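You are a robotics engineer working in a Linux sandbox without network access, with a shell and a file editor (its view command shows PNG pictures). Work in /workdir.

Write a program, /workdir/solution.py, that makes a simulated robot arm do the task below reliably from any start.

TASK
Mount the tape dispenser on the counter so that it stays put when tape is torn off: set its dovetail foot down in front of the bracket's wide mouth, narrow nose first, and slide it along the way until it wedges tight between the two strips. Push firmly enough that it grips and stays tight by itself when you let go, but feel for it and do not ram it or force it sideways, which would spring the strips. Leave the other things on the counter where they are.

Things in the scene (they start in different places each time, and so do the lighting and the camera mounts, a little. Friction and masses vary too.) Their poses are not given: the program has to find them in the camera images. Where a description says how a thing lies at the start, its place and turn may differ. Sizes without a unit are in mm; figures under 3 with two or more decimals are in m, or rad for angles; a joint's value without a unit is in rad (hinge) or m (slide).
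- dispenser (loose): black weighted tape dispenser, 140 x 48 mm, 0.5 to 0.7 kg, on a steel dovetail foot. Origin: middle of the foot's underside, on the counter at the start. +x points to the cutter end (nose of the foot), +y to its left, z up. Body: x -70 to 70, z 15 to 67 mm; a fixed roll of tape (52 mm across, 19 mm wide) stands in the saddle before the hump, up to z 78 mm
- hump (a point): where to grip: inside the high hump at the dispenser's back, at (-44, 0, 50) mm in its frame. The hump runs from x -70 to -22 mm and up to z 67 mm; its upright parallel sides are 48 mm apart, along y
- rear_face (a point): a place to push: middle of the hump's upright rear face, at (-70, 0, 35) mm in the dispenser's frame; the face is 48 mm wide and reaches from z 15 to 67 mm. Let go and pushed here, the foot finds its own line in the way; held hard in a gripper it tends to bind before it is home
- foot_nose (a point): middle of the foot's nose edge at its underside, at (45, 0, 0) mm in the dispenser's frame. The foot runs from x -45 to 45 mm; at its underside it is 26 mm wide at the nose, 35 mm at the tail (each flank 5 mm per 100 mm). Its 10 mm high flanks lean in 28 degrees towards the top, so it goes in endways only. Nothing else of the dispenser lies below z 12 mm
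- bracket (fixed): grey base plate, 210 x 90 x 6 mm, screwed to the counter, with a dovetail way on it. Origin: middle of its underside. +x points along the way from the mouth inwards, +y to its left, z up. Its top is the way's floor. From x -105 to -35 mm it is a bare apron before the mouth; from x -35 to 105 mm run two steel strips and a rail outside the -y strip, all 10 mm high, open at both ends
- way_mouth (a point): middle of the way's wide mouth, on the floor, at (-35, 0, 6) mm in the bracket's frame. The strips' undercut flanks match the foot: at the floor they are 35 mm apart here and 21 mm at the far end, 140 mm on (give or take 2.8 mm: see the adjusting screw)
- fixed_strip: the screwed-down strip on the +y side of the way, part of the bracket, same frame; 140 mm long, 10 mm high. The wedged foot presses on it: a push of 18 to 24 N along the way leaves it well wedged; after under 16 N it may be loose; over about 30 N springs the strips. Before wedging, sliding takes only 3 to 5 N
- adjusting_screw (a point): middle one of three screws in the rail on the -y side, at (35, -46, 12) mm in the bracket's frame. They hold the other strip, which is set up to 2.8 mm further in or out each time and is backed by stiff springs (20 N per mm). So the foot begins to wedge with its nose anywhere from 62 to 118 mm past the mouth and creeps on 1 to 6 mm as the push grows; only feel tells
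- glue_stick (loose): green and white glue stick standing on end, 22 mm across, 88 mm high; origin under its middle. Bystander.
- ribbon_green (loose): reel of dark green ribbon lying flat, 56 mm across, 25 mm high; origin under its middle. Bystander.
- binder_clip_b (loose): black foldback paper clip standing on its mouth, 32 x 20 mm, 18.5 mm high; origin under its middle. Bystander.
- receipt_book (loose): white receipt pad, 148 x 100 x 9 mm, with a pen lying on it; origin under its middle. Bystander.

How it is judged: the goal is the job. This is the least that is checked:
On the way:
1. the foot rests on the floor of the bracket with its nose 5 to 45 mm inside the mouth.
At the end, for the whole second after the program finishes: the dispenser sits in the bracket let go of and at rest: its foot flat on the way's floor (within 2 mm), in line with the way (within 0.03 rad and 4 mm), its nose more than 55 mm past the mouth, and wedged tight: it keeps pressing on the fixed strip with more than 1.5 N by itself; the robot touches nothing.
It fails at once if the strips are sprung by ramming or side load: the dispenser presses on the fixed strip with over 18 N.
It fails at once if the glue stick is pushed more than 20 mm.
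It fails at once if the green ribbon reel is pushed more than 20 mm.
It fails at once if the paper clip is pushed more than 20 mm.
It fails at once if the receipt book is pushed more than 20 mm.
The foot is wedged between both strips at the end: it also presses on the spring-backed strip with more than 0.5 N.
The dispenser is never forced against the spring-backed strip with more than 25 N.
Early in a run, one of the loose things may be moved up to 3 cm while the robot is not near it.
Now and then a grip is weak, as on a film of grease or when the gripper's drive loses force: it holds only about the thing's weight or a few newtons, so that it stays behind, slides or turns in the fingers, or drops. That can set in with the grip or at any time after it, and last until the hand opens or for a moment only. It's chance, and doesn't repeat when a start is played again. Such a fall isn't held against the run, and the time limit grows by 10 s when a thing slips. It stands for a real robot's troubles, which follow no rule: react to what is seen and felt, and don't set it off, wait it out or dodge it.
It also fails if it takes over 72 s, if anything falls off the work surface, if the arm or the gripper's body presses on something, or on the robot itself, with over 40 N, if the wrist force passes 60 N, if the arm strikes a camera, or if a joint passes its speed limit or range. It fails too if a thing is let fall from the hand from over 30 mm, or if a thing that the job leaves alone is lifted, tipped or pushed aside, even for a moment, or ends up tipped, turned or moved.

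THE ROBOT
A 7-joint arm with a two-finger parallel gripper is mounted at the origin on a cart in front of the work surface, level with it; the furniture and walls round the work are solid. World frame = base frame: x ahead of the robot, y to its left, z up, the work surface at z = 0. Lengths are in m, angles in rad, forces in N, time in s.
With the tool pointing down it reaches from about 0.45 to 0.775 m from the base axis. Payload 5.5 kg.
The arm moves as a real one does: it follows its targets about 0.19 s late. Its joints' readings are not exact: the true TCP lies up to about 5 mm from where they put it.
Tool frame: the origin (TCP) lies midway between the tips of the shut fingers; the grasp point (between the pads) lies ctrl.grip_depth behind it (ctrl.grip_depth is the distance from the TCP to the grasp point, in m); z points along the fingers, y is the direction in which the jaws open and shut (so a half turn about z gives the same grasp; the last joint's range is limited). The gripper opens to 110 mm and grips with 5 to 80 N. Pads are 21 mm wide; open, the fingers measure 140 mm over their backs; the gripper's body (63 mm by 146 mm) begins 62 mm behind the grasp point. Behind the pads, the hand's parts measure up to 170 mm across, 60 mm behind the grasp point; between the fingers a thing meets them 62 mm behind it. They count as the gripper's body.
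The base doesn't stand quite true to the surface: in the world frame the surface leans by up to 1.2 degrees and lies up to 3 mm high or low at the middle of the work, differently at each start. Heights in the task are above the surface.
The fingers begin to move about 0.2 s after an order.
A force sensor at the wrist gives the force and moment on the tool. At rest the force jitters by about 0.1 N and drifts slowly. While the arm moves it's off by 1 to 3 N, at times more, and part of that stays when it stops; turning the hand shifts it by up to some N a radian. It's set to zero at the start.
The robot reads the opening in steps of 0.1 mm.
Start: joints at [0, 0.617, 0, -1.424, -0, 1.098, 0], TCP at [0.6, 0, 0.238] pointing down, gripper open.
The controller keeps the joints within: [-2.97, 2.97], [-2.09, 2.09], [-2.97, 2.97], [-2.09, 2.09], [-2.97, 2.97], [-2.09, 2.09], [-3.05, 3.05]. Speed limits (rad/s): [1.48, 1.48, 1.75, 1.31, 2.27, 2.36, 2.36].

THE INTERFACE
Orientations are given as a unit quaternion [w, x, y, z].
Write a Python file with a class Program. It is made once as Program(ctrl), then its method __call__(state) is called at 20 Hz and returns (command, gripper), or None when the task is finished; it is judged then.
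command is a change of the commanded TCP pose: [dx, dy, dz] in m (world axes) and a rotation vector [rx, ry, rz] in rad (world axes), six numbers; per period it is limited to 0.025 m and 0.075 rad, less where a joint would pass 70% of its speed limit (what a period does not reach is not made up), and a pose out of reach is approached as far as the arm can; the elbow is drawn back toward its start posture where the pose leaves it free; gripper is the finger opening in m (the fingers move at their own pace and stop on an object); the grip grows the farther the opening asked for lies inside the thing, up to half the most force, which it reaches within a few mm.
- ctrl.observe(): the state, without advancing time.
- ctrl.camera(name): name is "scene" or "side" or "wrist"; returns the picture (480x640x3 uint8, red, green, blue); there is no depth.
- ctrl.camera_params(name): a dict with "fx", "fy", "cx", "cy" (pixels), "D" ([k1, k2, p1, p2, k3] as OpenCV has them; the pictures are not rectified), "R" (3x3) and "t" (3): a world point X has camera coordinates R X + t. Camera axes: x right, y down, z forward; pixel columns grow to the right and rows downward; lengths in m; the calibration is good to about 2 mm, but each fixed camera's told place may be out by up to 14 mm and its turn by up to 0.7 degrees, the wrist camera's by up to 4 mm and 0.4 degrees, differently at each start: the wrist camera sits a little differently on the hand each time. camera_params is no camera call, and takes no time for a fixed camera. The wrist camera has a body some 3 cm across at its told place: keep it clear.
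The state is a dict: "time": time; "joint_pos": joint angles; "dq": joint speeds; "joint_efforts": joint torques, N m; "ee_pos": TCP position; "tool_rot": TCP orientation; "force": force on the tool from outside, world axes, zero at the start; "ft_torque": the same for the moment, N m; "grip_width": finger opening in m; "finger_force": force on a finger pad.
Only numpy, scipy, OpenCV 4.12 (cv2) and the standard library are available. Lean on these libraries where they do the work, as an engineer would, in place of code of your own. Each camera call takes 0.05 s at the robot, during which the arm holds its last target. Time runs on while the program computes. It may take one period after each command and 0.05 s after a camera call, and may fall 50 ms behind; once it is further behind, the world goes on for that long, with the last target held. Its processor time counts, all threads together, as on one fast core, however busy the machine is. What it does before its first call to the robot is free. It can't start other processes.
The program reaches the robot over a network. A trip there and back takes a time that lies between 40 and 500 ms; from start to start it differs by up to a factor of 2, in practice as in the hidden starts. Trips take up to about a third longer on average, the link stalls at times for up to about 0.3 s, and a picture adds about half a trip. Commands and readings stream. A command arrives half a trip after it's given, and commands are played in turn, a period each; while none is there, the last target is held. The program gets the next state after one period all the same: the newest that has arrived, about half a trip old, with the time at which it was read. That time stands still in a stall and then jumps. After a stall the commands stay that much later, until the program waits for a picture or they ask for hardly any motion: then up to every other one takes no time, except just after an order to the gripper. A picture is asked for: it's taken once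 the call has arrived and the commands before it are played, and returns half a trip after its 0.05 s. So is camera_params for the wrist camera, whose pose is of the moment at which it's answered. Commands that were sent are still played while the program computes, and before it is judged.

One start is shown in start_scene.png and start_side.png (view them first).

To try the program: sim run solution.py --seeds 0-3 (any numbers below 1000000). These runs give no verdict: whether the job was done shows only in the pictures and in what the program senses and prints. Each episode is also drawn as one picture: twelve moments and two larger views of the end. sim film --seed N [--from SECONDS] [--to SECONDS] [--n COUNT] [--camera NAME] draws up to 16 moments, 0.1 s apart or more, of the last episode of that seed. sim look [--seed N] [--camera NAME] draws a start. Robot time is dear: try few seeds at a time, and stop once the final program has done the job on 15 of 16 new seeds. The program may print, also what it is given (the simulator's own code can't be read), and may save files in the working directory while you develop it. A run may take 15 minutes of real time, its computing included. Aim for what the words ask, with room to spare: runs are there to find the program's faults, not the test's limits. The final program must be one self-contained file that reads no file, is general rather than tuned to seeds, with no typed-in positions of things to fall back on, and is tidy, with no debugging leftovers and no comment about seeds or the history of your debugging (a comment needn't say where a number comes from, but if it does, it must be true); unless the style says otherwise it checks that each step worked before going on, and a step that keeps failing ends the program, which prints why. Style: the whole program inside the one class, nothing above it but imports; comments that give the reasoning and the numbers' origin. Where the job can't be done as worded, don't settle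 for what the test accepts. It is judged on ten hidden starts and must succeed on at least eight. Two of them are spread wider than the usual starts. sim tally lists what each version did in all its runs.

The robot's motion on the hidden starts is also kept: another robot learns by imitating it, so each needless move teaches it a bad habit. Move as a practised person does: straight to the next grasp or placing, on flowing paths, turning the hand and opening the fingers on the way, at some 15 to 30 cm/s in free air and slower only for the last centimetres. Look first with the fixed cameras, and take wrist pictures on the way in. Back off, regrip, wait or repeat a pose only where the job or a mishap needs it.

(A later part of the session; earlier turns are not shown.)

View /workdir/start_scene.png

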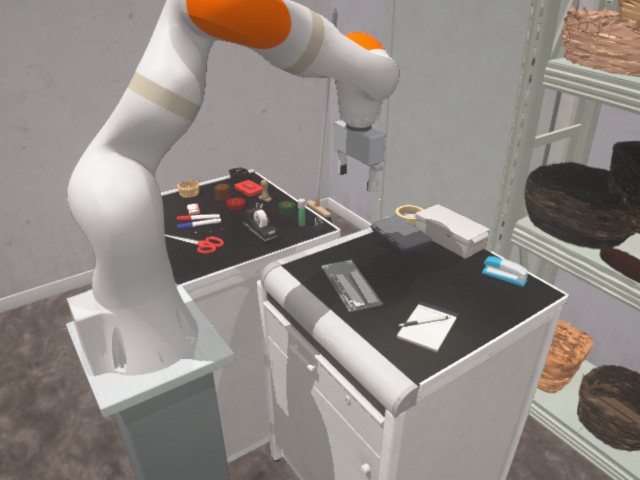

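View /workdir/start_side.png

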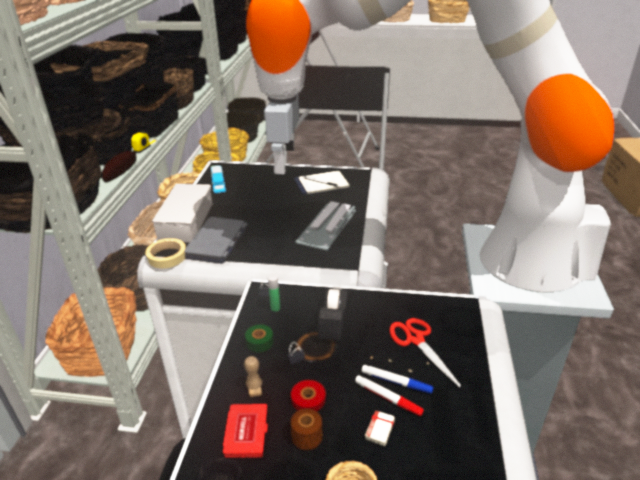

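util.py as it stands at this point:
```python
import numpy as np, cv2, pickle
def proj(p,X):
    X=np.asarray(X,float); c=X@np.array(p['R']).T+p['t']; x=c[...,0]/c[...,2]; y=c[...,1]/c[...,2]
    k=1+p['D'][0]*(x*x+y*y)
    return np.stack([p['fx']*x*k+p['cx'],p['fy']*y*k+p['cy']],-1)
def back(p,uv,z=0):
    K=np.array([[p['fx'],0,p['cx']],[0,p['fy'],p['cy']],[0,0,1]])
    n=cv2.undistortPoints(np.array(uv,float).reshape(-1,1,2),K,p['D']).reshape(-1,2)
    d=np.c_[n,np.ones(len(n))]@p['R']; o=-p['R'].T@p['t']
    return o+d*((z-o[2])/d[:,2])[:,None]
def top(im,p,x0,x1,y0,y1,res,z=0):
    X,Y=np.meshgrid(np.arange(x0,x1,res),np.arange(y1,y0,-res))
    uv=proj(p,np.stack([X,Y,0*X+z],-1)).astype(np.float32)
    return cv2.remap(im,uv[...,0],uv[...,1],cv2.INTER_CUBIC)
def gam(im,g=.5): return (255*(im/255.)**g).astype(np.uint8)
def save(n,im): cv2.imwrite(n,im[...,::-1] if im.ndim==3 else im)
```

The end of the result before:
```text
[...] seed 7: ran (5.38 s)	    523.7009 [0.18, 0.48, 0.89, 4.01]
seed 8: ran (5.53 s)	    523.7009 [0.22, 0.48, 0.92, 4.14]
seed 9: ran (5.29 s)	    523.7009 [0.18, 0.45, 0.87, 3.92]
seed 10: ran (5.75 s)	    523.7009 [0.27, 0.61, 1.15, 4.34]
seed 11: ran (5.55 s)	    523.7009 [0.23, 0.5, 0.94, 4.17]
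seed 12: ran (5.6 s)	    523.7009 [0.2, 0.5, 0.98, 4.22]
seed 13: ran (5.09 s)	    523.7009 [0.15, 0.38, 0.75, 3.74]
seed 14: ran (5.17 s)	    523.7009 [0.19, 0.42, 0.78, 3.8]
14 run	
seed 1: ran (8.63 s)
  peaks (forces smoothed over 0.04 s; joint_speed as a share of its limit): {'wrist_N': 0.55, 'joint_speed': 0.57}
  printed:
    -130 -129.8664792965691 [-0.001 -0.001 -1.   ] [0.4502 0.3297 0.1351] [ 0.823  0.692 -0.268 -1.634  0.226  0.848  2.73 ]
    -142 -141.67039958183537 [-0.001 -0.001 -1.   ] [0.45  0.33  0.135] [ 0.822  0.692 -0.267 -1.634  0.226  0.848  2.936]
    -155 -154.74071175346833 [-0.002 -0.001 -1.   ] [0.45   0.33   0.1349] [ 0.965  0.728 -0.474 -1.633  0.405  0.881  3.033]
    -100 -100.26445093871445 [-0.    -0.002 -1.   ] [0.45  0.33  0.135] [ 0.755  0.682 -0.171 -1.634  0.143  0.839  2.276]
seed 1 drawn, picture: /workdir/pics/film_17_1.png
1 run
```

```bash
cd /workdir; cat > mklook.py <<'E'
# development only: free look pictures with camera poses recovered against the seed-0 pictures
from util import *
import subprocess,os
from scipy.optimize import least_squares
from scipy.spatial.transform import Rotation as Ro
d0=pickle.load(open('data/p0.pkl','rb')); sift=cv2.SIFT_create(); out={}
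for seed in range(1,41):
    out[seed]={}
    for n in ('scene','side','wrist'):
        f=subprocess.check_output(f'sim look --seed {seed} --camera {n}',shell=True,text=True).split()[-1]
        im=cv2.imread(f)[...,::-1].copy(); p=dict(d0[n][1])
        if n!='wrist':
            k0,e0=sift.detectAndCompute(d0[n][0],None); k1,e1=sift.detectAndCompute(im,None)
            m=[a for a,b in cv2.BFMatcher().knnMatch(e0,e1,k=2) if a.distance<.75*b.distance]
            u0=np.array([k0[a.queryIdx].pt for a in m]); u1=np.array([k1[a.trainIdx].pt for a in m]); X=back(p,u0,.01)
            ok=(np.linalg.norm(u0-u1,axis=1)<50)&(X[:,0]>.1)&(X[:,0]<1)&(X[:,1]>-.5)&(X[:,1]<.8)
            def P(q): Q=Ro.from_rotvec(q[:3]).as_matrix(); return dict(p,R=Q@p['R'],t=Q@p['t']+q[3:])
            q=np.zeros(6)
            for fs in (8,1): q=least_squares(lambda q:np.r_[(proj(P(q),X[ok])-u1[ok]).ravel(),q[3:]*20],q,loss='cauchy',f_scale=fs).x
            p=P(q)
        out[seed][n]=(im,p)
pickle.dump(out,open('data/looks.pkl','wb'))
E
time python3 mklook.py
cat > core.py <<'E'
import numpy as np, cv2
from util import proj
def outline(p,V,step=4):
    uv=proj(p,V); h=cv2.convexHull(uv.astype(np.float32),returnPoints=False).ravel(); h=np.r_[h,h[0]]
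    e=np.diff(uv[h],axis=0); L=np.linalg.norm(e,axis=1); s=np.r_[0,np.cumsum(L)]
    at=np.arange(step/2,s[-1],step); i=np.searchsorted(s,at)-1; f=((at-s[i])/L[i])[:,None]
    return h[i],h[i+1],f,np.c_[e[i,1],-e[i,0]]/L[i,None]
def search(g,uv,n,r):
    o=np.arange(-r-1,r+1.1,.5); P=(uv[:,None]+n[:,None]*o[:,None]).astype(np.float32)
    v=cv2.remap(g,P[...,0],P[...,1],cv2.INTER_LINEAR); dr=v[:,:-4]-v[:,4:]; o=o[2:-2]
    k=dr.argmax(1); w=np.clip(dr-.5*dr.max(1,keepdims=True),0,None)*(abs(o-o[k,None])<=2)+1e-9
    return uv+n*((w*o).sum(1)/w.sum(1))[:,None],dr.max(1)
E
cat > geo2.py <<'E'
from util import *; from core import *
from scipy.optimize import least_squares
from scipy.spatial.transform import Rotation as Ro
np.set_printoptions(precision=2,suppress=True,linewidth=200)
d,l=pickle.load(open('data/p1.pkl','rb'))
ang=np.linspace(0,2*np.pi,48,endpoint=False); D=np.c_[np.cos(ang),np.sin(ang)]
def W(q,i,X): return (Ro.from_euler('z',q[3]).apply(X)+q[:3]+np.r_[q[9+2*i:11+2*i],0])/1000
def sol(q): return [np.vstack([np.c_[q[4]*D[:,0],0*ang+s*q[5],52+q[4]*D[:,1]] for s in(-1,1)]),np.array([[x,y,z] for x in q[6:8] for z in q[8:10] for y in(-q[10],q[10])])]
q=np.r_[457,238.4,7,-2.2,26,9.5,64,66,33,40,10,np.zeros(12)]
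for r in (10,8,6,4,3,3,3):
    M=[]
    for i in range(1,7):
        g=np.sqrt(d[i][0].mean(2)).astype(np.float32)
        for k,V in enumerate(sol(q)):
            a,b,f,n=outline(d[i][1],W(q,i,V),2); X=V[a]*(1-f)+V[b]*f
            u,s=search(g,proj(d[i][1],W(q,i,X)),n,r); ok=(s>1.5)&(abs(X[:,0])>14)
            M.append((i,k,a[ok],b[ok],f[ok],n[ok],u[ok]))
    def res(q):
        S=sol(q); return np.concatenate([((proj(d[i][1],W(q,i,S[k][a]*(1-f)+S[k][b]*f))-u)*n).sum(1) for i,k,a,b,f,n,u in M]+[q[11:]*.1,[(q[4]-26.1)*30]])
    o=least_squares(res,q,loss='soft_l1',f_scale=.5); q=o.x; print(q,np.std(o.fun))
def loc(X): return X
off={3:(220,160,0,0),4:(220,60,960,0),5:(100,50,0,960)}
def px(i,u): a=off[i]; return np.array([(u[0]-a[2]-1)/3+a[0],(u[1]-a[3]-1)/3+a[1]])
def ony(n,i,y,*us):
    print(n,[least_squares(lambda X:proj(d[i][1],W(q,i,[X[0],y,X[1]]))-px(i,u),[0,40]).x for u in us])
ony('prof',3,23.5,(597,147),(637,297),(645,380),(635,480),(595,490),(572,620),(565,800),(558,878))
ony('prof',5,23.5,(272,1030),(272,1130),(300,1400),(275,1725),(265,1800),(285,1880))
def tri(n,**k):
    o=least_squares(lambda X:np.concatenate([proj(d[int(i[1])][1],W(q,int(i[1]),X))-px(int(i[1]),u) for i,u in k.items()]),[0,0,40.]); print(n,o.x,o.fun)
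tri('rear top',a3=(637,297),a4=(978,325)); tri('rear bottom',a3=(597,147),a4=(1020,292));tri('front',a3=(558,880),a4=(1858,315),a5=(272,1020))
print([least_squares(lambda X:proj(d[i][1],W(q,i,[X[0],X[1],z]))-px(i,u),[0,0]).x for i,u,z in ((3,(470,147),15),(4,(1020,450),67),(4,(1223,450),67),(4,(1281,370),55),(4,(982,450),60),(4,(1845,450),35))])
E
python3 geo2.py; python3 -c "
from util import *
L=pickle.load(open('data/looks.pkl','rb'))
I=[cv2.resize(gam(L[s]['wrist'][0],.7),None,fx=.5,fy=.5,interpolation=cv2.INTER_AREA) for s in range(1,37)]
save('m.png',np.vstack([np.hstack(I[i:i+6]) for i in range(0,36,6)]))"
```

View /workdir/m.png

```text
[456.57 236.92   2.97  -2.2   26.09   9.41  65.71  67.93  31.52  38.6   10.13   0.99  -1.91  -0.23  -0.24  -0.34  -1.73  -0.87   0.61   1.83   1.97  -1.3    1.25] 1.4358170232591003
[456.55 236.8    3.09  -2.2   26.09   9.42  65.64  67.87  31.58  38.68  10.14   0.82  -2.93  -0.2   -0.07  -0.27  -1.47  -0.81   0.74   1.79   2.09  -1.26   1.39] 1.3045828626377665
[456.71 236.91   3.08  -2.2   26.09   9.42  65.64  67.88  31.58  38.61  10.14   1.65  -2.18  -0.36  -0.19  -0.42  -1.57  -0.98   0.62   1.62   1.98  -1.42   1.27] 1.0653998657463797
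[456.67 236.91   3.06  -2.2   26.09   9.44  65.65  67.9   31.6   38.55  10.13   1.46  -2.25  -0.33  -0.19  -0.41  -1.51  -0.94   0.63   1.68   1.99  -1.37   1.26] 0.90160422444365
[456.62 236.88   2.95  -2.2   26.09   9.48  65.68  67.94  31.61  38.55  10.12   1.32  -2.4   -0.37  -0.13  -0.41  -1.5   -0.91   0.65   1.76   2.03  -1.3    1.25] 0.7006362223107323
[456.62 236.88   2.95  -2.2   26.09   9.48  65.68  67.94  31.62  38.56  10.13   1.33  -2.39  -0.38  -0.14  -0.41  -1.49  -0.92   0.66   1.76   2.02  -1.29   1.24] 0.7099545359737002
[456.61 236.88   2.94  -2.2   26.09   9.49  65.68  67.94  31.61  38.56  10.12   1.33  -2.38  -0.38  -0.14  -0.42  -1.51  -0.91   0.65   1.77   2.03  -1.3    1.24] 0.7191101447112263
prof [array([-75.07,  16.55]), array([-60.69,  53.01]), array([-51.18,  62.09]), array([-35.3,  62.2]), array([-21.26,  38.08]), array([ 8.94, 29.7 ]), array([41.94, 36.55]), array([59.25, 36.43])]
prof [array([61.92, 33.44]), array([48.33, 37.08]), array([ 7.77, 31.75]), array([-36.72,  56.64]), array([-45.4,  63.9]), array([-62.89,  57.07])]
rear top [-65.07  22.77  62.  ] [ 4.03 -2.83  2.79  3.61]
rear bottom [-71.55  23.7    7.17] [-3.65  2.53 -2.57 -3.3 ]
front [63.21 24.11 32.02] [-0.76 -0.64  0.63  0.24 -0.73  0.27]
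[array([-74.26,   2.06]), array([-60.25,   8.5 ]), array([-33.26,   9.12]), array([-25.69,  17.92]), array([-66.78,   6.73]), array([62.89,  3.71])]

real	3m0.421s
user	0m17.476s
sys	0m2.337s
```

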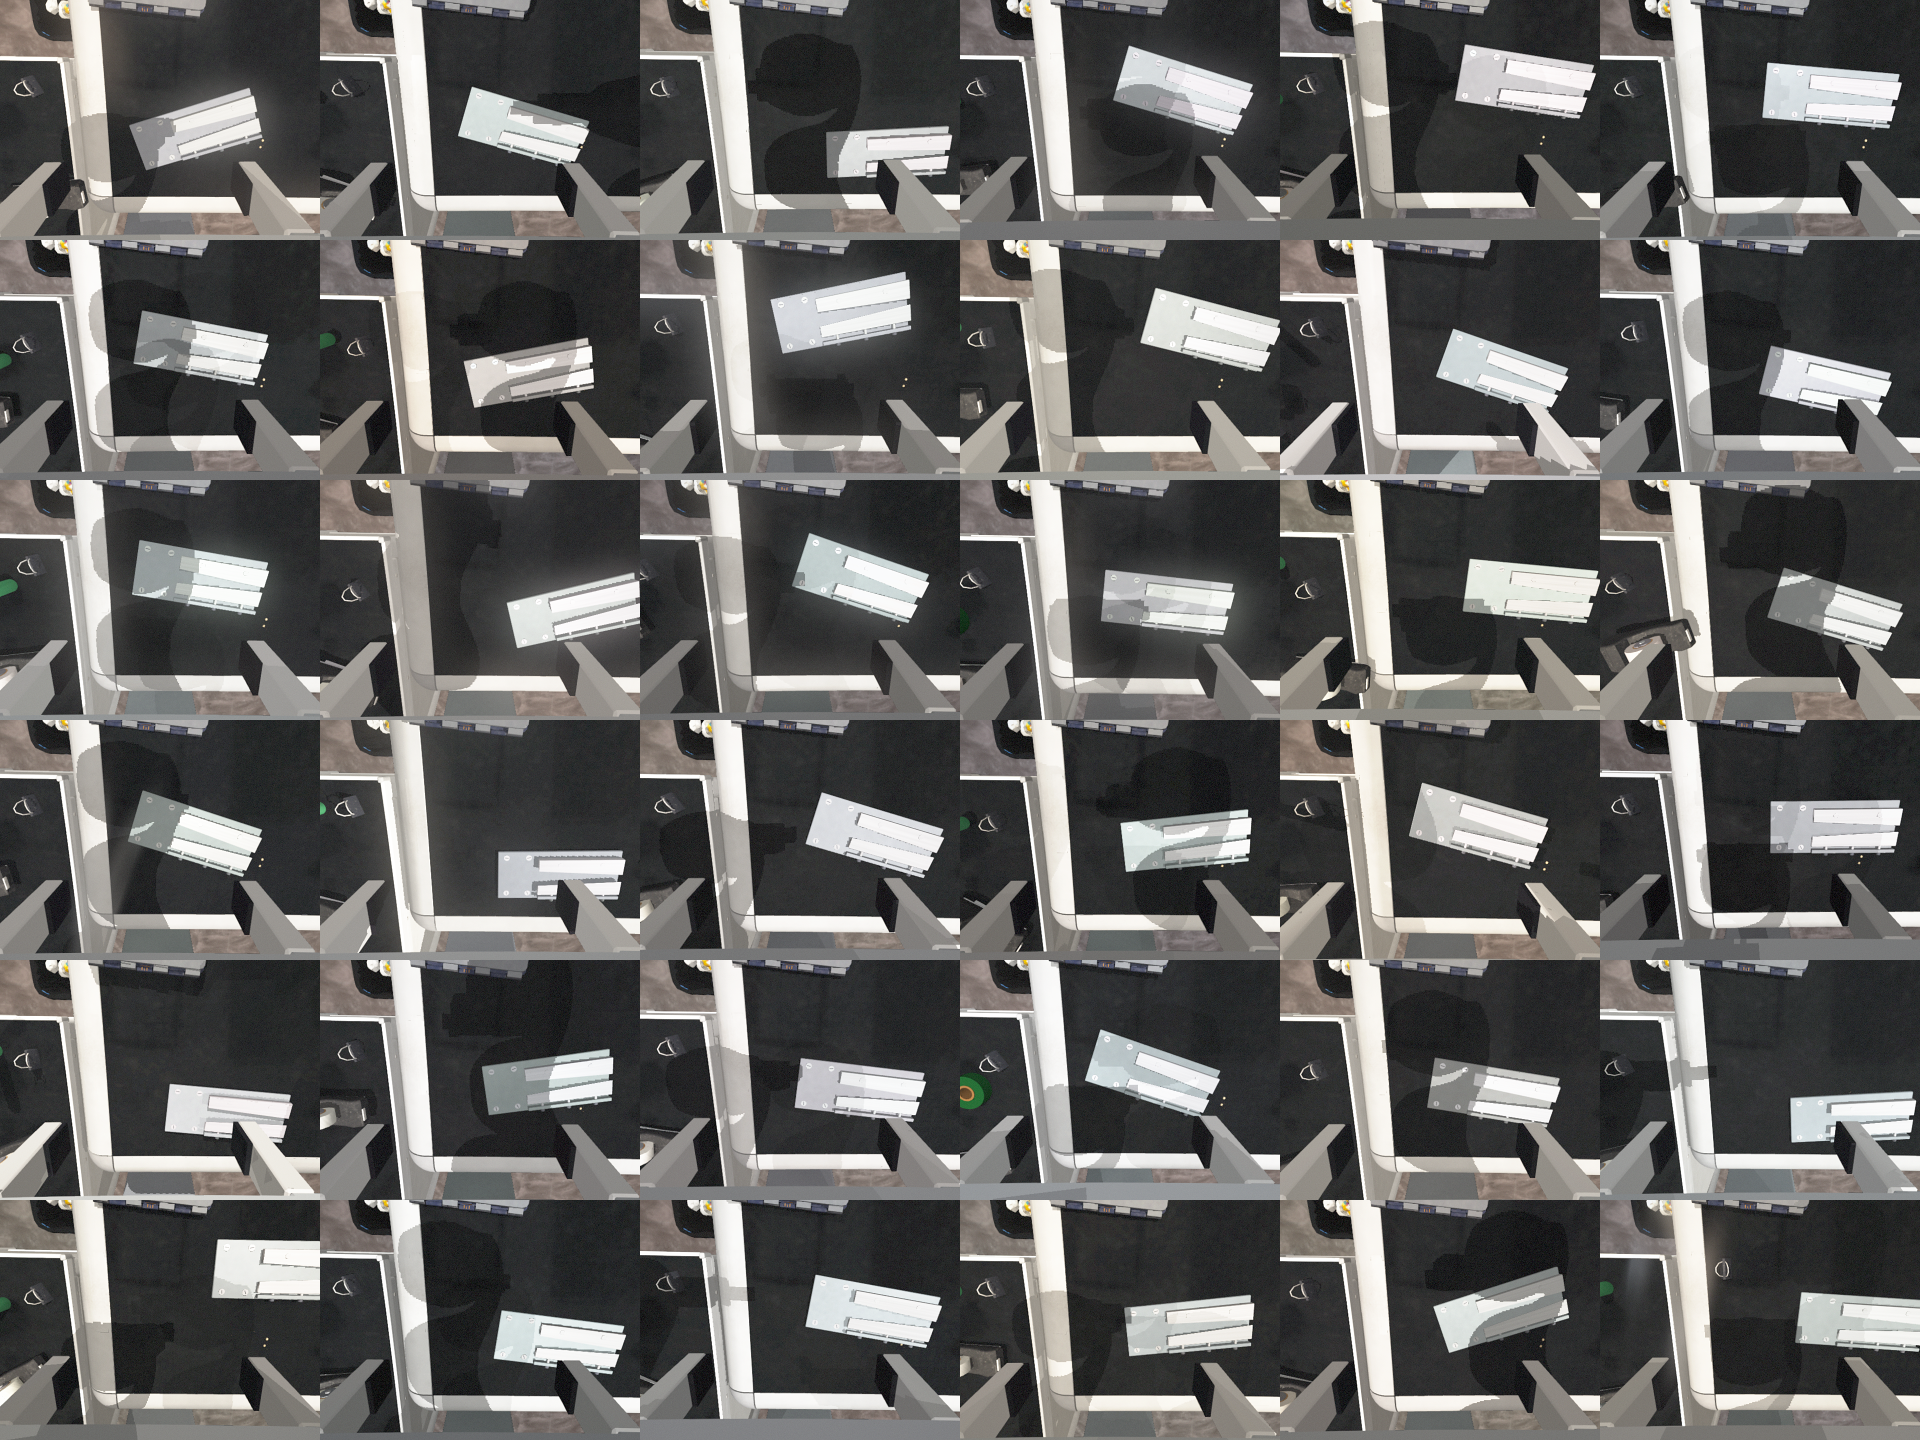

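```bash
cd /workdir; cat > vis.py <<'E'
from types import SimpleNamespace

import cv2
import numpy as np
from scipy.optimize import least_squares
from scipy.spatial.transform import Rotation


class Program:
    # ------------------------------------------------------------------ geometry
    # A pose is [x, y, z, heading]. Shapes are corner lists of convex solids.

    def make_shapes(self):
        """Sizes are the task's; the roll's x, the cutter and the body's side
        profile, which it does not give, were measured in wrist pictures."""
        def prism(profile_mm, half_width_mm):
            return np.array([(x, side * half_width_mm, z)
                             for x, z in profile_mm for side in (-1, 1)]) / 1000

        turn = np.linspace(0, 2 * np.pi, 36, endpoint=False)
        self.roll = prism(np.c_[4 + 26 * np.cos(turn), 52 + 26 * np.sin(turn)], 9.5)
        self.roll_centre = self.roll.mean(0)
        self.cutter = prism([(69.7, 31.6), (72, 31.6), (72, 38.6), (69.7, 38.6)], 10.1)
        self.hump = prism([(-70, 15), (-70, 55), (-57, 67), (-30, 67), (-22, 55), (-22, 15)], 24)
        self.body = prism([(-70, 15), (-70, 33), (68, 33), (68, 15)], 24)
        self.plate = prism([(-105, 0), (-105, 6), (105, 6), (105, 0)], 45)

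    @staticmethod
    def wrap(angle):
        return (angle + np.pi) % (2 * np.pi) - np.pi

    @staticmethod
    def turned(heading):
        c, s = np.cos(heading), np.sin(heading)
        return np.array([[c, -s, 0], [s, c, 0], [0, 0, 1]])

    def to_world(self, pose, points):
        return np.asarray(points) @ self.turned(pose[3]).T + pose[:3]

    def to_local(self, pose, points):
        return (np.asarray(points) - pose[:3]) @ self.turned(pose[3])

    # ------------------------------------------------------------------- cameras

    @staticmethod
    def make_view(image, params, R, origin):
        K = np.array([[params["fx"], 0, params["cx"]], [0, params["fy"], params["cy"]], [0, 0, 1]])
        return SimpleNamespace(image=image, K=K, D=np.asarray(params["D"], float), R=R, origin=origin,
                               grey=cv2.cvtColor(image, cv2.COLOR_RGB2GRAY).astype(np.float32))

    @staticmethod
    def project(view, points):
        """OpenCV's lens model, written out because cv2.projectPoints also builds a
        Jacobian, which is too slow for whole maps while the robot's clock runs."""
        cam = (points - view.origin) @ view.R.T
        depth = np.maximum(cam[..., 2], 1e-3)
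        x, y = np.clip(cam[..., 0] / depth, -1, 1), np.clip(cam[..., 1] / depth, -1, 1)
        k1, k2, p1, p2, k3 = view.D
        r2 = x * x + y * y
        radial = 1 + r2 * (k1 + r2 * (k2 + r2 * k3)) + 2 * (p1 * y + p2 * x)
        return np.stack([view.K[0, 0] * (x * radial + p2 * r2) + view.K[0, 2],
                         view.K[1, 1] * (y * radial + p1 * r2) + view.K[1, 2]], -1)

    @staticmethod
    def rays(view, pixels):
        flat = cv2.undistortPoints(np.asarray(pixels, float).reshape(-1, 1, 2), view.K, view.D)[:, 0]
        rays = np.c_[flat, np.ones(len(flat))] @ view.R
        return rays / np.linalg.norm(rays, axis=1, keepdims=True)

    def on_plane(self, view, pixels, z):
        rays = self.rays(view, pixels)
        return view.origin + rays * (z - view.origin[2]) / np.minimum(rays[:, 2:], -1e-3)

    @staticmethod
    def sample(image, pixels, outside=np.nan):
        return cv2.remap(image, pixels.astype(np.float32), None, cv2.INTER_LINEAR,
                         borderMode=cv2.BORDER_CONSTANT, borderValue=outside)

    def outline(self, view, solid, place):
        """Points every 3 px round a solid's silhouette (in its own frame) and their
        outward normals in the picture."""
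        pixels = self.project(view, place(solid))
        hull = cv2.convexHull(pixels.astype(np.float32), returnPoints=False).ravel()
        hull = np.r_[hull, hull[0]]
        sides = np.diff(pixels[hull], axis=0)
        lengths = np.linalg.norm(sides, axis=1)
        ends = np.r_[0, np.cumsum(lengths)]
        at = np.arange(1.5, ends[-1], 3)
        i = np.searchsorted(ends, at) - 1
        share = ((at - ends[i]) / lengths[i])[:, None]
        return (solid[hull[i]] * (1 - share) + solid[hull[i + 1]] * share,
                np.c_[sides[i, 1], -sides[i, 0]] / lengths[i, None])

    def fit_edges(self, view, edges, place, guess, spread, reaches):
        """Pull a model onto the bright-to-dark edges of a picture.

        place(q, points) puts model points in the world; edges(q) gives the points to
        match and their normals, pointing to the dark side. spread says how far each
        parameter is expected to lie from guess, reaches how many pixels each round
        searches. Returns the parameters and the share of edge points that agree."""
        shade = np.sqrt(view.grey)      # evens out lit and shadowed stretches
        q = np.array(guess, float)
        for reach in reaches:
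            points, normals = edges(q)
            pixels = self.project(view, place(q, points))
            steps = np.arange(-reach - 1, reach + 1.1, 0.5)
            profiles = self.sample(shade, pixels[:, None] + normals[:, None] * steps[:, None])
            in_view = np.isfinite(profiles[:, len(steps) // 2])
            drops, steps = np.nan_to_num(profiles[:, :-4] - profiles[:, 4:]), steps[2:-2]
            best = drops.max(1, keepdims=True)
            weights = np.maximum(drops - best / 2, 0) * (abs(steps - steps[drops.argmax(1), None]) <= 2)
            seen = in_view & (best[:, 0] > 1.2)
            if seen.sum() < 12:
                return q, 0.0
            points, normals, weights = points[seen], normals[seen], weights[seen]
            found = pixels[seen] + normals * (weights @ steps / weights.sum(1))[:, None]

            def misfit(p):
                across = ((self.project(view, place(p, points)) - found) * normals).sum(1)
                return np.r_[across, (p - guess) / spread]

            fit = least_squares(misfit, q, x_scale=spread, loss="cauchy", f_scale=reach / 5, max_nfev=8)
            q = fit.x
        return q, np.sum(abs(fit.fun[:len(points)]) < 1.2) / in_view.sum()

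    # ------------------------------------------------------ finding the dispenser

    @staticmethod
    def whiteness(view):
        """0 on the black body and mat and on coloured things, 1 on the tape roll."""
        red, green, blue = cv2.split(view.image)
        return np.clip((cv2.min(cv2.min(red, green), blue).astype(np.float32) - 40) / 120, 0, 1)

    def match_dispenser(self, view, white, centre, headings, reach, shrink=1):
        """Slide a sketch of the dispenser (white roll and cutter on a black body), its
        roll near centre, over the picture. Per heading: best score, roll's pixel."""
        pixel = self.project(view, centre)
        scale = view.K[0, 0] / np.linalg.norm(centre - view.origin) / shrink
        half, slack = int(0.09 * scale), int(reach * scale) + 1
        size = 2 * (half + slack) + 1
        window = cv2.warpAffine(white, np.c_[np.eye(2) / shrink, half + slack - pixel / shrink], (size, size))
        scores, pixels = [], []
        for heading in headings:
            sketch = np.zeros((2 * half + 1, 2 * half + 1), np.uint8)
            parts = [(self.to_world(np.r_[centre, heading], solid - self.roll_centre), label)
                     for solid, label in ((self.body, 1), (self.hump, 1), (self.roll, 2), (self.cutter, 3))]
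            if (centre - view.origin) @ self.turned(heading)[:, 0] > 0.03:
                parts[1:] = parts[:0:-1]        # seen from behind: paint the hump last
            for corners, label in parts:
                flat = (self.project(view, corners) - pixel) / shrink + half
                cv2.fillConvexPoly(sketch, cv2.convexHull((flat * 16).astype(np.int32)), label, shift=4)
            weights = np.array([0, -1.15, 1, 0.15]) / np.maximum(np.bincount(sketch.ravel(), minlength=4), 1)
            fits = cv2.matchTemplate(window, weights[sketch].astype(np.float32), cv2.TM_CCORR)
            _, score, _, at = cv2.minMaxLoc(fits)
            scores.append(score)
            pixels.append(pixel + (np.array(at) - slack) * shrink)
        return np.array(scores), np.array(pixels)

    def spot_dispenser(self, views):
        """Rough poses from the two fixed cameras, best first. They look from opposite
        sides, so only a white spot at the roll's height lands in one place for both."""
        height = self.roll_centre[2] + 0.008       # the roll's upper part is what shows
        whites, spots = [self.whiteness(view) for view in views], []
        for view, white in zip(views, whites):
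            blob = cv2.GaussianBlur(white, (0, 0), 3) - cv2.GaussianBlur(white, (0, 0), 7)
            rows, cols = np.nonzero((blob == cv2.dilate(blob, np.ones((7, 7)))) & (blob > 0.08))
            points = self.on_plane(view, np.c_[cols, rows], height)
            radius = np.hypot(points[:, 0], points[:, 1])
            spots.append(points[(radius > 0.38) & (radius < 0.82) & (points[:, 0] > 0)])
        headings = np.radians(np.arange(-180, 180, 15))
        gaps = np.linalg.norm(spots[0][:, None] - spots[1], axis=2)
        matches, found = {}, []
        for pair in np.argwhere(gaps < 0.08):      # both cameras' errors, seen at a slant
            for key in enumerate(pair):
                if key not in matches:
                    k, i = key
                    matches[key] = self.match_dispenser(views[k], whites[k], spots[k][i], headings, 0.015)
            both = [matches[key] for key in enumerate(pair)]
            scores = both[0][0] + both[1][0]
            best = scores.argmax()
            rays = [self.rays(view, match[1][best])[0] for view, match in zip(views, both)]
            ranges = np.linalg.lstsq(np.c_[rays[0], -rays[1]], views[1].origin - views[0].origin, rcond=None)[0]
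            centre = np.mean([v.origin + r * d for v, r, d in zip(views, rays, ranges)], axis=0)
            found.append((scores[best], np.r_[centre[:2], 0, headings[best]]))
        self.dbg = sorted([(round(s,2),p.round(3).tolist()) for s,p in found])[::-1]
        return [pose for _, pose in sorted(found, key=lambda item: -item[0])]

    def fit_dispenser(self, view, guess, spread, reaches):
        def edges(q):
            points, normals = (np.vstack(part) for part in zip(*(
                self.outline(view, solid, lambda p: self.to_world(q, p)) for solid in (self.roll, self.cutter))))
            clear = abs(points[:, 0] - self.roll_centre[0]) > 0.012      # the hub bulges out here
            return points[clear], normals[clear]

        return self.fit_edges(view, edges, self.to_world, guess, np.array(spread), reaches)

    def locate_dispenser(self, view, guess):
        """Pose of the standing dispenser from a wrist picture, or None."""
        white = cv2.blur(self.whiteness(view) * np.isfinite(view.grey), (4, 4))
        centre = self.to_world(guess, self.roll_centre)
        for step, reach in ((20, 0.10), (10, 0.012)):
            headings = np.radians(np.arange(-180, 180, step))
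            scores, pixels = self.match_dispenser(view, white, centre, headings, reach, shrink=4)
            centre = self.on_plane(view, pixels[scores.argmax()], centre[2])[0]
        # The roll looks the same from either end: the cutter's edges tell which is which.
        fits = []
        for heading in headings[scores.argmax()] + np.array([0, np.pi]):
            start = np.r_[centre - self.turned(heading) @ self.roll_centre, self.wrap(heading)]
            fits.append(self.fit_dispenser(view, start, [0.02, 0.02, 0.01, 0.3], (10, 6, 3, 3)))
        pose, share = max(fits, key=lambda fit: fit[1] + 0.05 * np.cos(fit[0][3] - guess[3]))
        self.dbg = scores.max(), fits
        return pose if share > 0.5 else None

    # -------------------------------------------------------- finding the bracket

    def plate_scores(self, view, grid, headings):
        """How much a 210 x 90 mm light patch framed by black mat shows at each cell of
        a 5 mm grid, per heading. What the camera cannot see counts for nothing."""
        top = self.sample(cv2.blur(np.nan_to_num(view.grey, nan=-1e4), (3, 3)), self.project(view, grid), -1e4)
        seen = top >= 0
        mat = cv2.morphologyEx(cv2.medianBlur(np.where(seen, top, np.float32(255)), 3),
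                               cv2.MORPH_OPEN, np.ones((27, 27)))
        light = (np.clip((top - mat - 25) / 12, -1, 1) * seen).astype(np.float32)
        cells = np.stack([*np.meshgrid(*[np.arange(-28, 29) * 0.005] * 2), np.zeros((57, 57))], -1)
        scores = []
        for heading in headings:
            beyond = (abs(cells @ self.turned(heading))[..., :2] - [0.105, 0.045]).max(-1)
            inside, frame = beyond < 0, (beyond > 0.005) & (beyond < 0.022)
            scores.append(cv2.filter2D(light, -1, inside / inside.sum() - frame / frame.sum(),
                                       borderType=cv2.BORDER_CONSTANT))
        return scores

    def fit_bracket(self, view, guess, spread, reaches):
        def edges(q):
            points, normals = self.outline(view, self.plate, lambda p: self.to_world(q, p))
            # The rail and the strips' ends stand out over the rest of the plate's outline.
            bare = (points[:, 0] < -0.040) | ((points[:, 1] > 0.0449) & (points[:, 0] < 0.09))
            return points[bare], normals[bare]

        return self.fit_edges(view, edges, self.to_world, guess, np.array(spread), reaches)

    def ribbing(self, view, pose):
        """Amount of lengthwise edges where this pose puts the strips (an apron has none)."""
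        patch = np.stack(np.meshgrid(np.arange(0.038, 0.1, 0.001), np.arange(-0.04, 0.04, 0.001), [0.012]), -1)
        top = np.log(self.sample(view.grey, self.project(view, self.to_world(pose, patch[:, :, 0]))) + 10)
        top = (top[:, :-2] + top[:, 1:-1] + top[:, 2:]) / 3
        ribs = np.ma.masked_invalid(np.clip(abs(top[2:] - top[:-2]), 0.02, 0.06) - 0.02)
        return float(np.ma.filled(np.ma.median(ribs.mean(0)), 0.004))

    def locate_bracket(self, fixed_views, wrist_view):
        """Pose of the bracket from the three pictures of the start, or None."""
        grid = np.stack(np.meshgrid(np.arange(0.2, 0.92, 0.005), np.arange(-0.7, 0.7, 0.005), [0.008]), -1)[:, :, 0]
        headings = np.radians(np.arange(-180, 0, 10))
        # The fixed cameras may each be 25 mm out: they pick the place, the wrist camera the cell.
        scores = np.array(self.plate_scores(wrist_view, grid, headings))
        for view in fixed_views:
            scores += [cv2.dilate(score, np.ones((11, 11))) for score in self.plate_scores(view, grid, headings)]
        k, row, col = np.unravel_index(scores.argmax(), scores.shape)
        ends = [np.r_[grid[row, col, :2], 0, heading] for heading in headings[k] + np.array([0, np.pi])]
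        guess = max(ends, key=lambda pose: self.ribbing(wrist_view, pose))
        pose, share = self.fit_bracket(wrist_view, guess, [0.03, 0.03, 0.004, 0.3], (20, 12, 6, 3))
        self.dbg = scores.max(), [round(self.ribbing(wrist_view,e),4) for e in ends], share, (pose-guess).round(3)
        return pose if share > 0.5 else None
E
cat > tv.py <<'E'
from util import *; import time,sys,importlib
cv2.setNumThreads(1)
P=importlib.import_module(sys.argv[1]).Program; s=P.__new__(P); s.make_shapes()
np.set_printoptions(precision=3,suppress=True,linewidth=200)
def V(im,p,*a): return s.make_view(im,p,p['R'],-p['R'].T@p['t'])
L=pickle.load(open('data/looks.pkl','rb')); L[0]=pickle.load(open('data/p0.pkl','rb')); T=[]
for k,d in L.items():
    vs=[V(*d[n]) for n in('scene','side')]; w=V(*d['wrist']); w.grey[310:,:160]=np.nan; w.grey[310:,460:]=np.nan; w.grey[440:]=np.nan
    t=time.process_time(); c=s.spot_dispenser(vs); t1=time.process_time(); print(k,c[0],[float(x[0]) for x in s.dbg][:4],end=' ')
    b=s.locate_bracket(vs,w); print('|',b,*s.dbg,round(t1-t,2),round(time.process_time()-t1,2))
    u=s.project(vs[1],c[0][:3]+[0,0,.04]).astype(int); im=cv2.resize(gam(vs[1].image,.6)[u[1]-40:u[1]+40,u[0]-50:u[0]+30],None,fx=3,fy=3)
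    a=(s.project(vs[1],s.to_world(c[0],[[0,0,.052],[.07,0,.035]]))-u+[50,40])*3; cv2.arrowedLine(im,a[0].astype(int),a[1].astype(int),(255,0,0),1); T.append(im)
save('m.png',np.vstack([np.hstack(T[i:i+8]) for i in range(0,40,8)]))
d,_=pickle.load(open('data/p1.pkl','rb'))
for x in d[1:7]+pickle.load(open('data/s_523.7009.pkl','rb'))[3:]:
    t=time.process_time(); print(s.locate_dispenser(V(*x),np.array([.46,.27,0,-1.6])),s.dbg[0],[f[1] for f in s.dbg[1]],time.process_time()-t)
for x in d[7:]: print(s.fit_bracket(V(*x),b,[.01,.01,.005,.03],(10,5,3)))
E
python3 tv.py vis
```

View /workdir/m.png

```text
1 [0.322 0.602 0.    1.047] [1.83, 1.74, 1.68, 1.63] | [ 0.546 -0.061 -0.003 -1.261] 5.378184 [0.0108, 0.0057] 1.0 [-0.004  0.004 -0.003 -0.039] 2.29 0.17
2 [0.321 0.601 0.    1.047] [1.81, 1.76, 1.68, 1.62] | [ 0.55  -0.075 -0.007 -1.859] 5.0755467 [0.0116, 0.0017] 1.0 [-0.005 -0.005 -0.007  0.06 ] 1.53 0.16
3 [0.32  0.6   0.    1.047] [1.75, 1.74, 1.67, 1.63] | [ 0.501 -0.155 -0.012 -1.519] 4.6975584 [0.0111, 0.0059] 1.0 [-0.009 -0.01  -0.012  0.052] 1.96 0.15
4 [ 0.507 -0.214  0.    -1.309] [1.7, 1.7, 1.61, 1.6] | [ 0.614 -0.103 -0.005 -1.865] 5.419256 [0.0116, 0.0058] 1.0 [-0.001  0.002 -0.005  0.055] 1.62 0.15
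5 [ 0.534 -0.254  0.     0.   ] [1.79, 1.77, 1.74, 1.7] | [ 0.628 -0.137 -0.008 -1.729] 5.359962 [0.011, 0.0013] 1.0 [-0.002 -0.007 -0.008  0.017] 1.95 0.16
6 [0.32  0.601 0.    1.047] [1.89, 1.7, 1.68, 1.67] | [ 0.608 -0.114 -0.    -1.66 ] 5.1046534 [0.0115, 0.0042] 1.0 [-0.002  0.001 -0.     0.085] 1.97 0.15
7 [0.323 0.598 0.    1.047] [1.58, 1.57, 1.56, 1.56] | [ 0.586 -0.067 -0.002 -1.763] 5.5903916 [0.0127, 0.0074] 1.0 [ 0.001  0.003 -0.002 -0.018] 1.62 0.15
8 [ 0.52  -0.205  0.     0.   ] [1.61, 1.61, 1.6, 1.57] | [ 0.539 -0.084 -0.006 -1.374] 5.44418 [0.0146, 0.0044] 1.0 [-0.006  0.001 -0.006  0.022] 1.58 0.15
9 [0.318 0.599 0.    1.047] [1.78, 1.77, 1.67, 1.59] | [ 0.642 -0.066 -0.005 -1.38 ] 5.356804 [0.0109, 0.0015] 1.0 [-0.003 -0.001 -0.005  0.016] 2.05 0.15
10 [0.318 0.6   0.    1.047] [1.62, 1.52, 1.5, 1.45] | [ 0.615 -0.148 -0.006 -1.82 ] 5.154105 [0.0083, 0.0032] 1.0 [-0.    -0.003 -0.006 -0.074] 1.47 0.15
11 [ 0.513 -0.21   0.     0.524] [1.65, 1.64, 1.63, 1.59] | [ 0.542 -0.108 -0.009 -1.906] 5.2339945 [0.0097, 0.0] 1.0 [-0.003 -0.003 -0.009  0.014] 1.53 0.15
12 [0.502 0.04  0.    0.785] [1.73, 1.71, 1.64, 1.49] | [ 0.523 -0.111 -0.003 -1.803] 4.8916373 [0.008, 0.0058] 1.0 [-0.002  0.004 -0.003 -0.057] 1.59 0.15
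13 [ 0.508 -0.2    0.     0.   ] [1.76, 1.75, 1.73, 1.69] | [ 0.604 -0.065 -0.003 -1.744] 5.4064693 [0.0115, 0.0028] 1.0 [-0.001  0.    -0.003  0.002] 2.26 0.16
14 [0.322 0.602 0.    1.047] [1.67, 1.66, 1.54, 1.53] | None 4.9635134 [0.0122, 0.0032] 0.26717557251908397 [-0.015 -0.013 -0.015 -0.031] 1.47 0.17
15 [ 0.516 -0.23   0.     1.047] [1.82, 1.75, 1.75, 1.72] | [ 0.601 -0.101 -0.006 -1.894] 5.3728104 [0.0112, 0.003] 1.0 [ 0.001 -0.001 -0.006  0.026] 1.94 0.16
16 [0.322 0.602 0.    1.047] [1.8, 1.79, 1.77, 1.7] | [ 0.562 -0.077 -0.001 -1.685] 5.08938 [0.0111, 0.0079] 1.0 [ 0.002  0.003 -0.001  0.06 ] 1.8 0.16
17 [0.318 0.602 0.    1.047] [1.85, 1.83, 1.72, 1.68] | [ 0.581 -0.15  -0.003 -1.669] 4.875118 [0.0106, 0.0051] 1.0 [-0.004 -0.01  -0.003  0.077] 1.85 0.16
18 [0.324 0.6   0.    1.047] [1.77, 1.76, 1.62, 1.61] | [ 0.549 -0.127 -0.    -1.873] 5.0881834 [0.0107, 0.0052] 1.0 [-0.001 -0.002 -0.     0.047] 1.68 0.15
19 [0.316 0.603 0.    1.047] [1.7, 1.69, 1.63, 1.61] | [ 0.574 -0.059 -0.006 -1.888] 5.3705845 [0.0129, 0.0051] 1.0 [-0.001  0.001 -0.006  0.032] 1.55 0.15
20 [ 0.45   0.312  0.    -1.833] [1.78, 1.77, 1.73, 1.61] | [ 0.5   -0.139 -0.006 -1.56 ] 4.6874766 [0.0139, 0.001] 1.0 [-0.005 -0.004 -0.006  0.01 ] 1.76 0.15
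21 [0.321 0.601 0.    1.047] [1.8, 1.72, 1.71, 1.71] | [ 0.574 -0.124 -0.001 -1.862] 5.138022 [0.0115, 0.0022] 1.0 [-0.001  0.001 -0.001  0.058] 1.88 0.15
22 [0.321 0.599 0.    1.047] [1.67, 1.65, 1.56, 1.54] | [ 0.561 -0.111 -0.009 -1.464] 5.178883 [0.0143, 0.0068] 1.0 [-0.004 -0.001 -0.009 -0.068] 1.63 0.16
23 [ 0.473  0.289  0.    -1.571] [1.65, 1.63, 1.62, 1.62] | [ 0.59  -0.062  0.002 -1.848] 5.2057414 [0.0137, 0.0044] 1.0 [0.    0.003 0.002 0.072] 1.59 0.15
24 [0.539 0.036 0.    0.785] [1.76, 1.76, 1.76, 1.75] | [ 0.587 -0.124 -0.009 -1.564] 5.2886686 [0.0126, 0.0052] 1.0 [-0.003  0.001 -0.009  0.007] 1.81 0.15
25 [0.317 0.6   0.    1.047] [1.76, 1.75, 1.71, 1.69] | [ 0.505 -0.118 -0.002 -1.666] 4.684915 [0.0035, 0.0023] 1.0 [-0.    -0.003 -0.002  0.08 ] 1.36 0.15
26 [ 0.544 -0.226  0.     0.262] [1.8, 1.74, 1.74, 1.68] | [ 0.559 -0.114 -0.006 -1.434] 5.302545 [0.0137, 0.0032] 1.0 [-0.001  0.001 -0.006 -0.038] 1.9 0.15
27 [0.323 0.602 0.    1.047] [1.89, 1.74, 1.68, 1.67] | [ 0.546 -0.101 -0.008 -1.695] 5.159588 [0.011, 0.0026] 1.0 [-0.004 -0.001 -0.008  0.05 ] 2.05 0.16
28 [0.32  0.6   0.    1.309] [1.63, 1.62, 1.59, 1.54] | [ 0.575 -0.055 -0.004 -1.902] 5.4521737 [0.0126, 0.0035] 1.0 [-0.     0.    -0.004  0.018] 1.85 0.15
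29 [0.32  0.602 0.    1.047] [1.82, 1.7, 1.58, 1.58] | [ 0.544 -0.089 -0.002 -1.74 ] 5.321026 [0.0108, 0.006] 1.0 [-0.001  0.001 -0.002  0.005] 1.8 0.16
30 [0.323 0.601 0.    1.309] [1.79, 1.75, 1.71, 1.66] | [ 0.489 -0.164 -0.015 -1.511] 4.217975 [0.0107, 0.0032] 1.0 [-0.011 -0.014 -0.015  0.059] 1.81 0.15
31 [0.566 0.034 0.    0.785] [1.71, 1.7, 1.68, 1.53] | [ 0.649 -0.16  -0.001 -1.597] 4.5940094 [0.0083, 0.0033] 0.5838926174496645 [-0.001  0.01  -0.001 -0.026] 1.83 0.16
32 [0.509 0.021 0.    0.785] [1.78, 1.76, 1.75, 1.67] | [ 0.524 -0.136 -0.005 -1.704] 4.945696 [0.0122, 0.0024] 1.0 [-0.001 -0.001 -0.005  0.042] 1.94 0.16
33 [0.324 0.6   0.    1.047] [1.71, 1.52, 1.51, 1.47] | [ 0.58  -0.122 -0.006 -1.752] 5.4262495 [0.0114, 0.0001] 1.0 [-0.    -0.002 -0.006 -0.007] 1.81 0.16
34 [0.318 0.599 0.    1.047] [1.58, 1.5, 1.49, 1.47] | [ 0.552 -0.117 -0.009 -1.468] 5.180676 [0.013, 0.008] 1.0 [-0.003 -0.002 -0.009 -0.071] 1.72 0.16
35 [0.321 0.598 0.    1.047] [1.72, 1.72, 1.66, 1.64] | [ 0.579 -0.103 -0.01  -1.252] 5.277382 [0.0145, 0.0045] 1.0 [-0.001 -0.003 -0.01  -0.03 ] 1.64 0.16
36 [0.319 0.6   0.    1.047] [1.75, 1.74, 1.74, 1.74] | [ 0.562 -0.172 -0.006 -1.641] 4.568664 [0.0133, 0.0054] 1.0 [-0.003 -0.012 -0.006  0.104] 2.11 0.17
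37 [ 0.452  0.196  0.    -1.571] [1.57, 1.57, 1.56, 1.53] | [ 0.575 -0.053 -0.009 -1.436] 5.4427066 [0.0097, 0.0034] 1.0 [-0.005  0.002 -0.009 -0.04 ] 1.43 0.16
38 [0.323 0.598 0.    1.047] [1.72, 1.72, 1.69, 1.68] | [ 0.55  -0.081 -0.007 -1.486] 5.0224953 [0.0128, 0.0038] 1.0 [-0.005 -0.001 -0.007  0.085] 1.84 0.16
39 [0.318 0.599 0.    1.047] [1.68, 1.65, 1.54, 1.53] | [ 0.587 -0.142 -0.005 -1.708] 5.4264073 [0.0143, 0.001] 1.0 [-0.003 -0.002 -0.005  0.038] 1.66 0.16
40 [0.319 0.599 0.    1.047] [1.77, 1.76, 1.66, 1.61] | [ 0.597 -0.077 -0.006 -1.881] 5.439706 [0.0157, 0.0056] 1.0 [-0.003 -0.002 -0.006  0.039] 1.99 0.16
0 [0.32  0.601 0.    1.047] [1.6, 1.58, 1.58, 1.48] | [ 0.605 -0.106  0.    -1.911] 5.5491567 [0.0111, 0.004] 1.0 [-0.    -0.001  0.     0.009] 1.86 0.16
Traceback (most recent call last):
  File "/workdir/tv.py", line 13, in <module>
    save('m.png',np.vstack([np.hstack(T[i:i+8]) for i in range(0,40,8)]))
                            ~~~~~~~~~^^^^^^^^^^
ValueError: all the input array dimensions except for the concatenation axis must match exactly, but along dimension 0, the array at index 0 has size 189 and the array at index 1 has size 174
```

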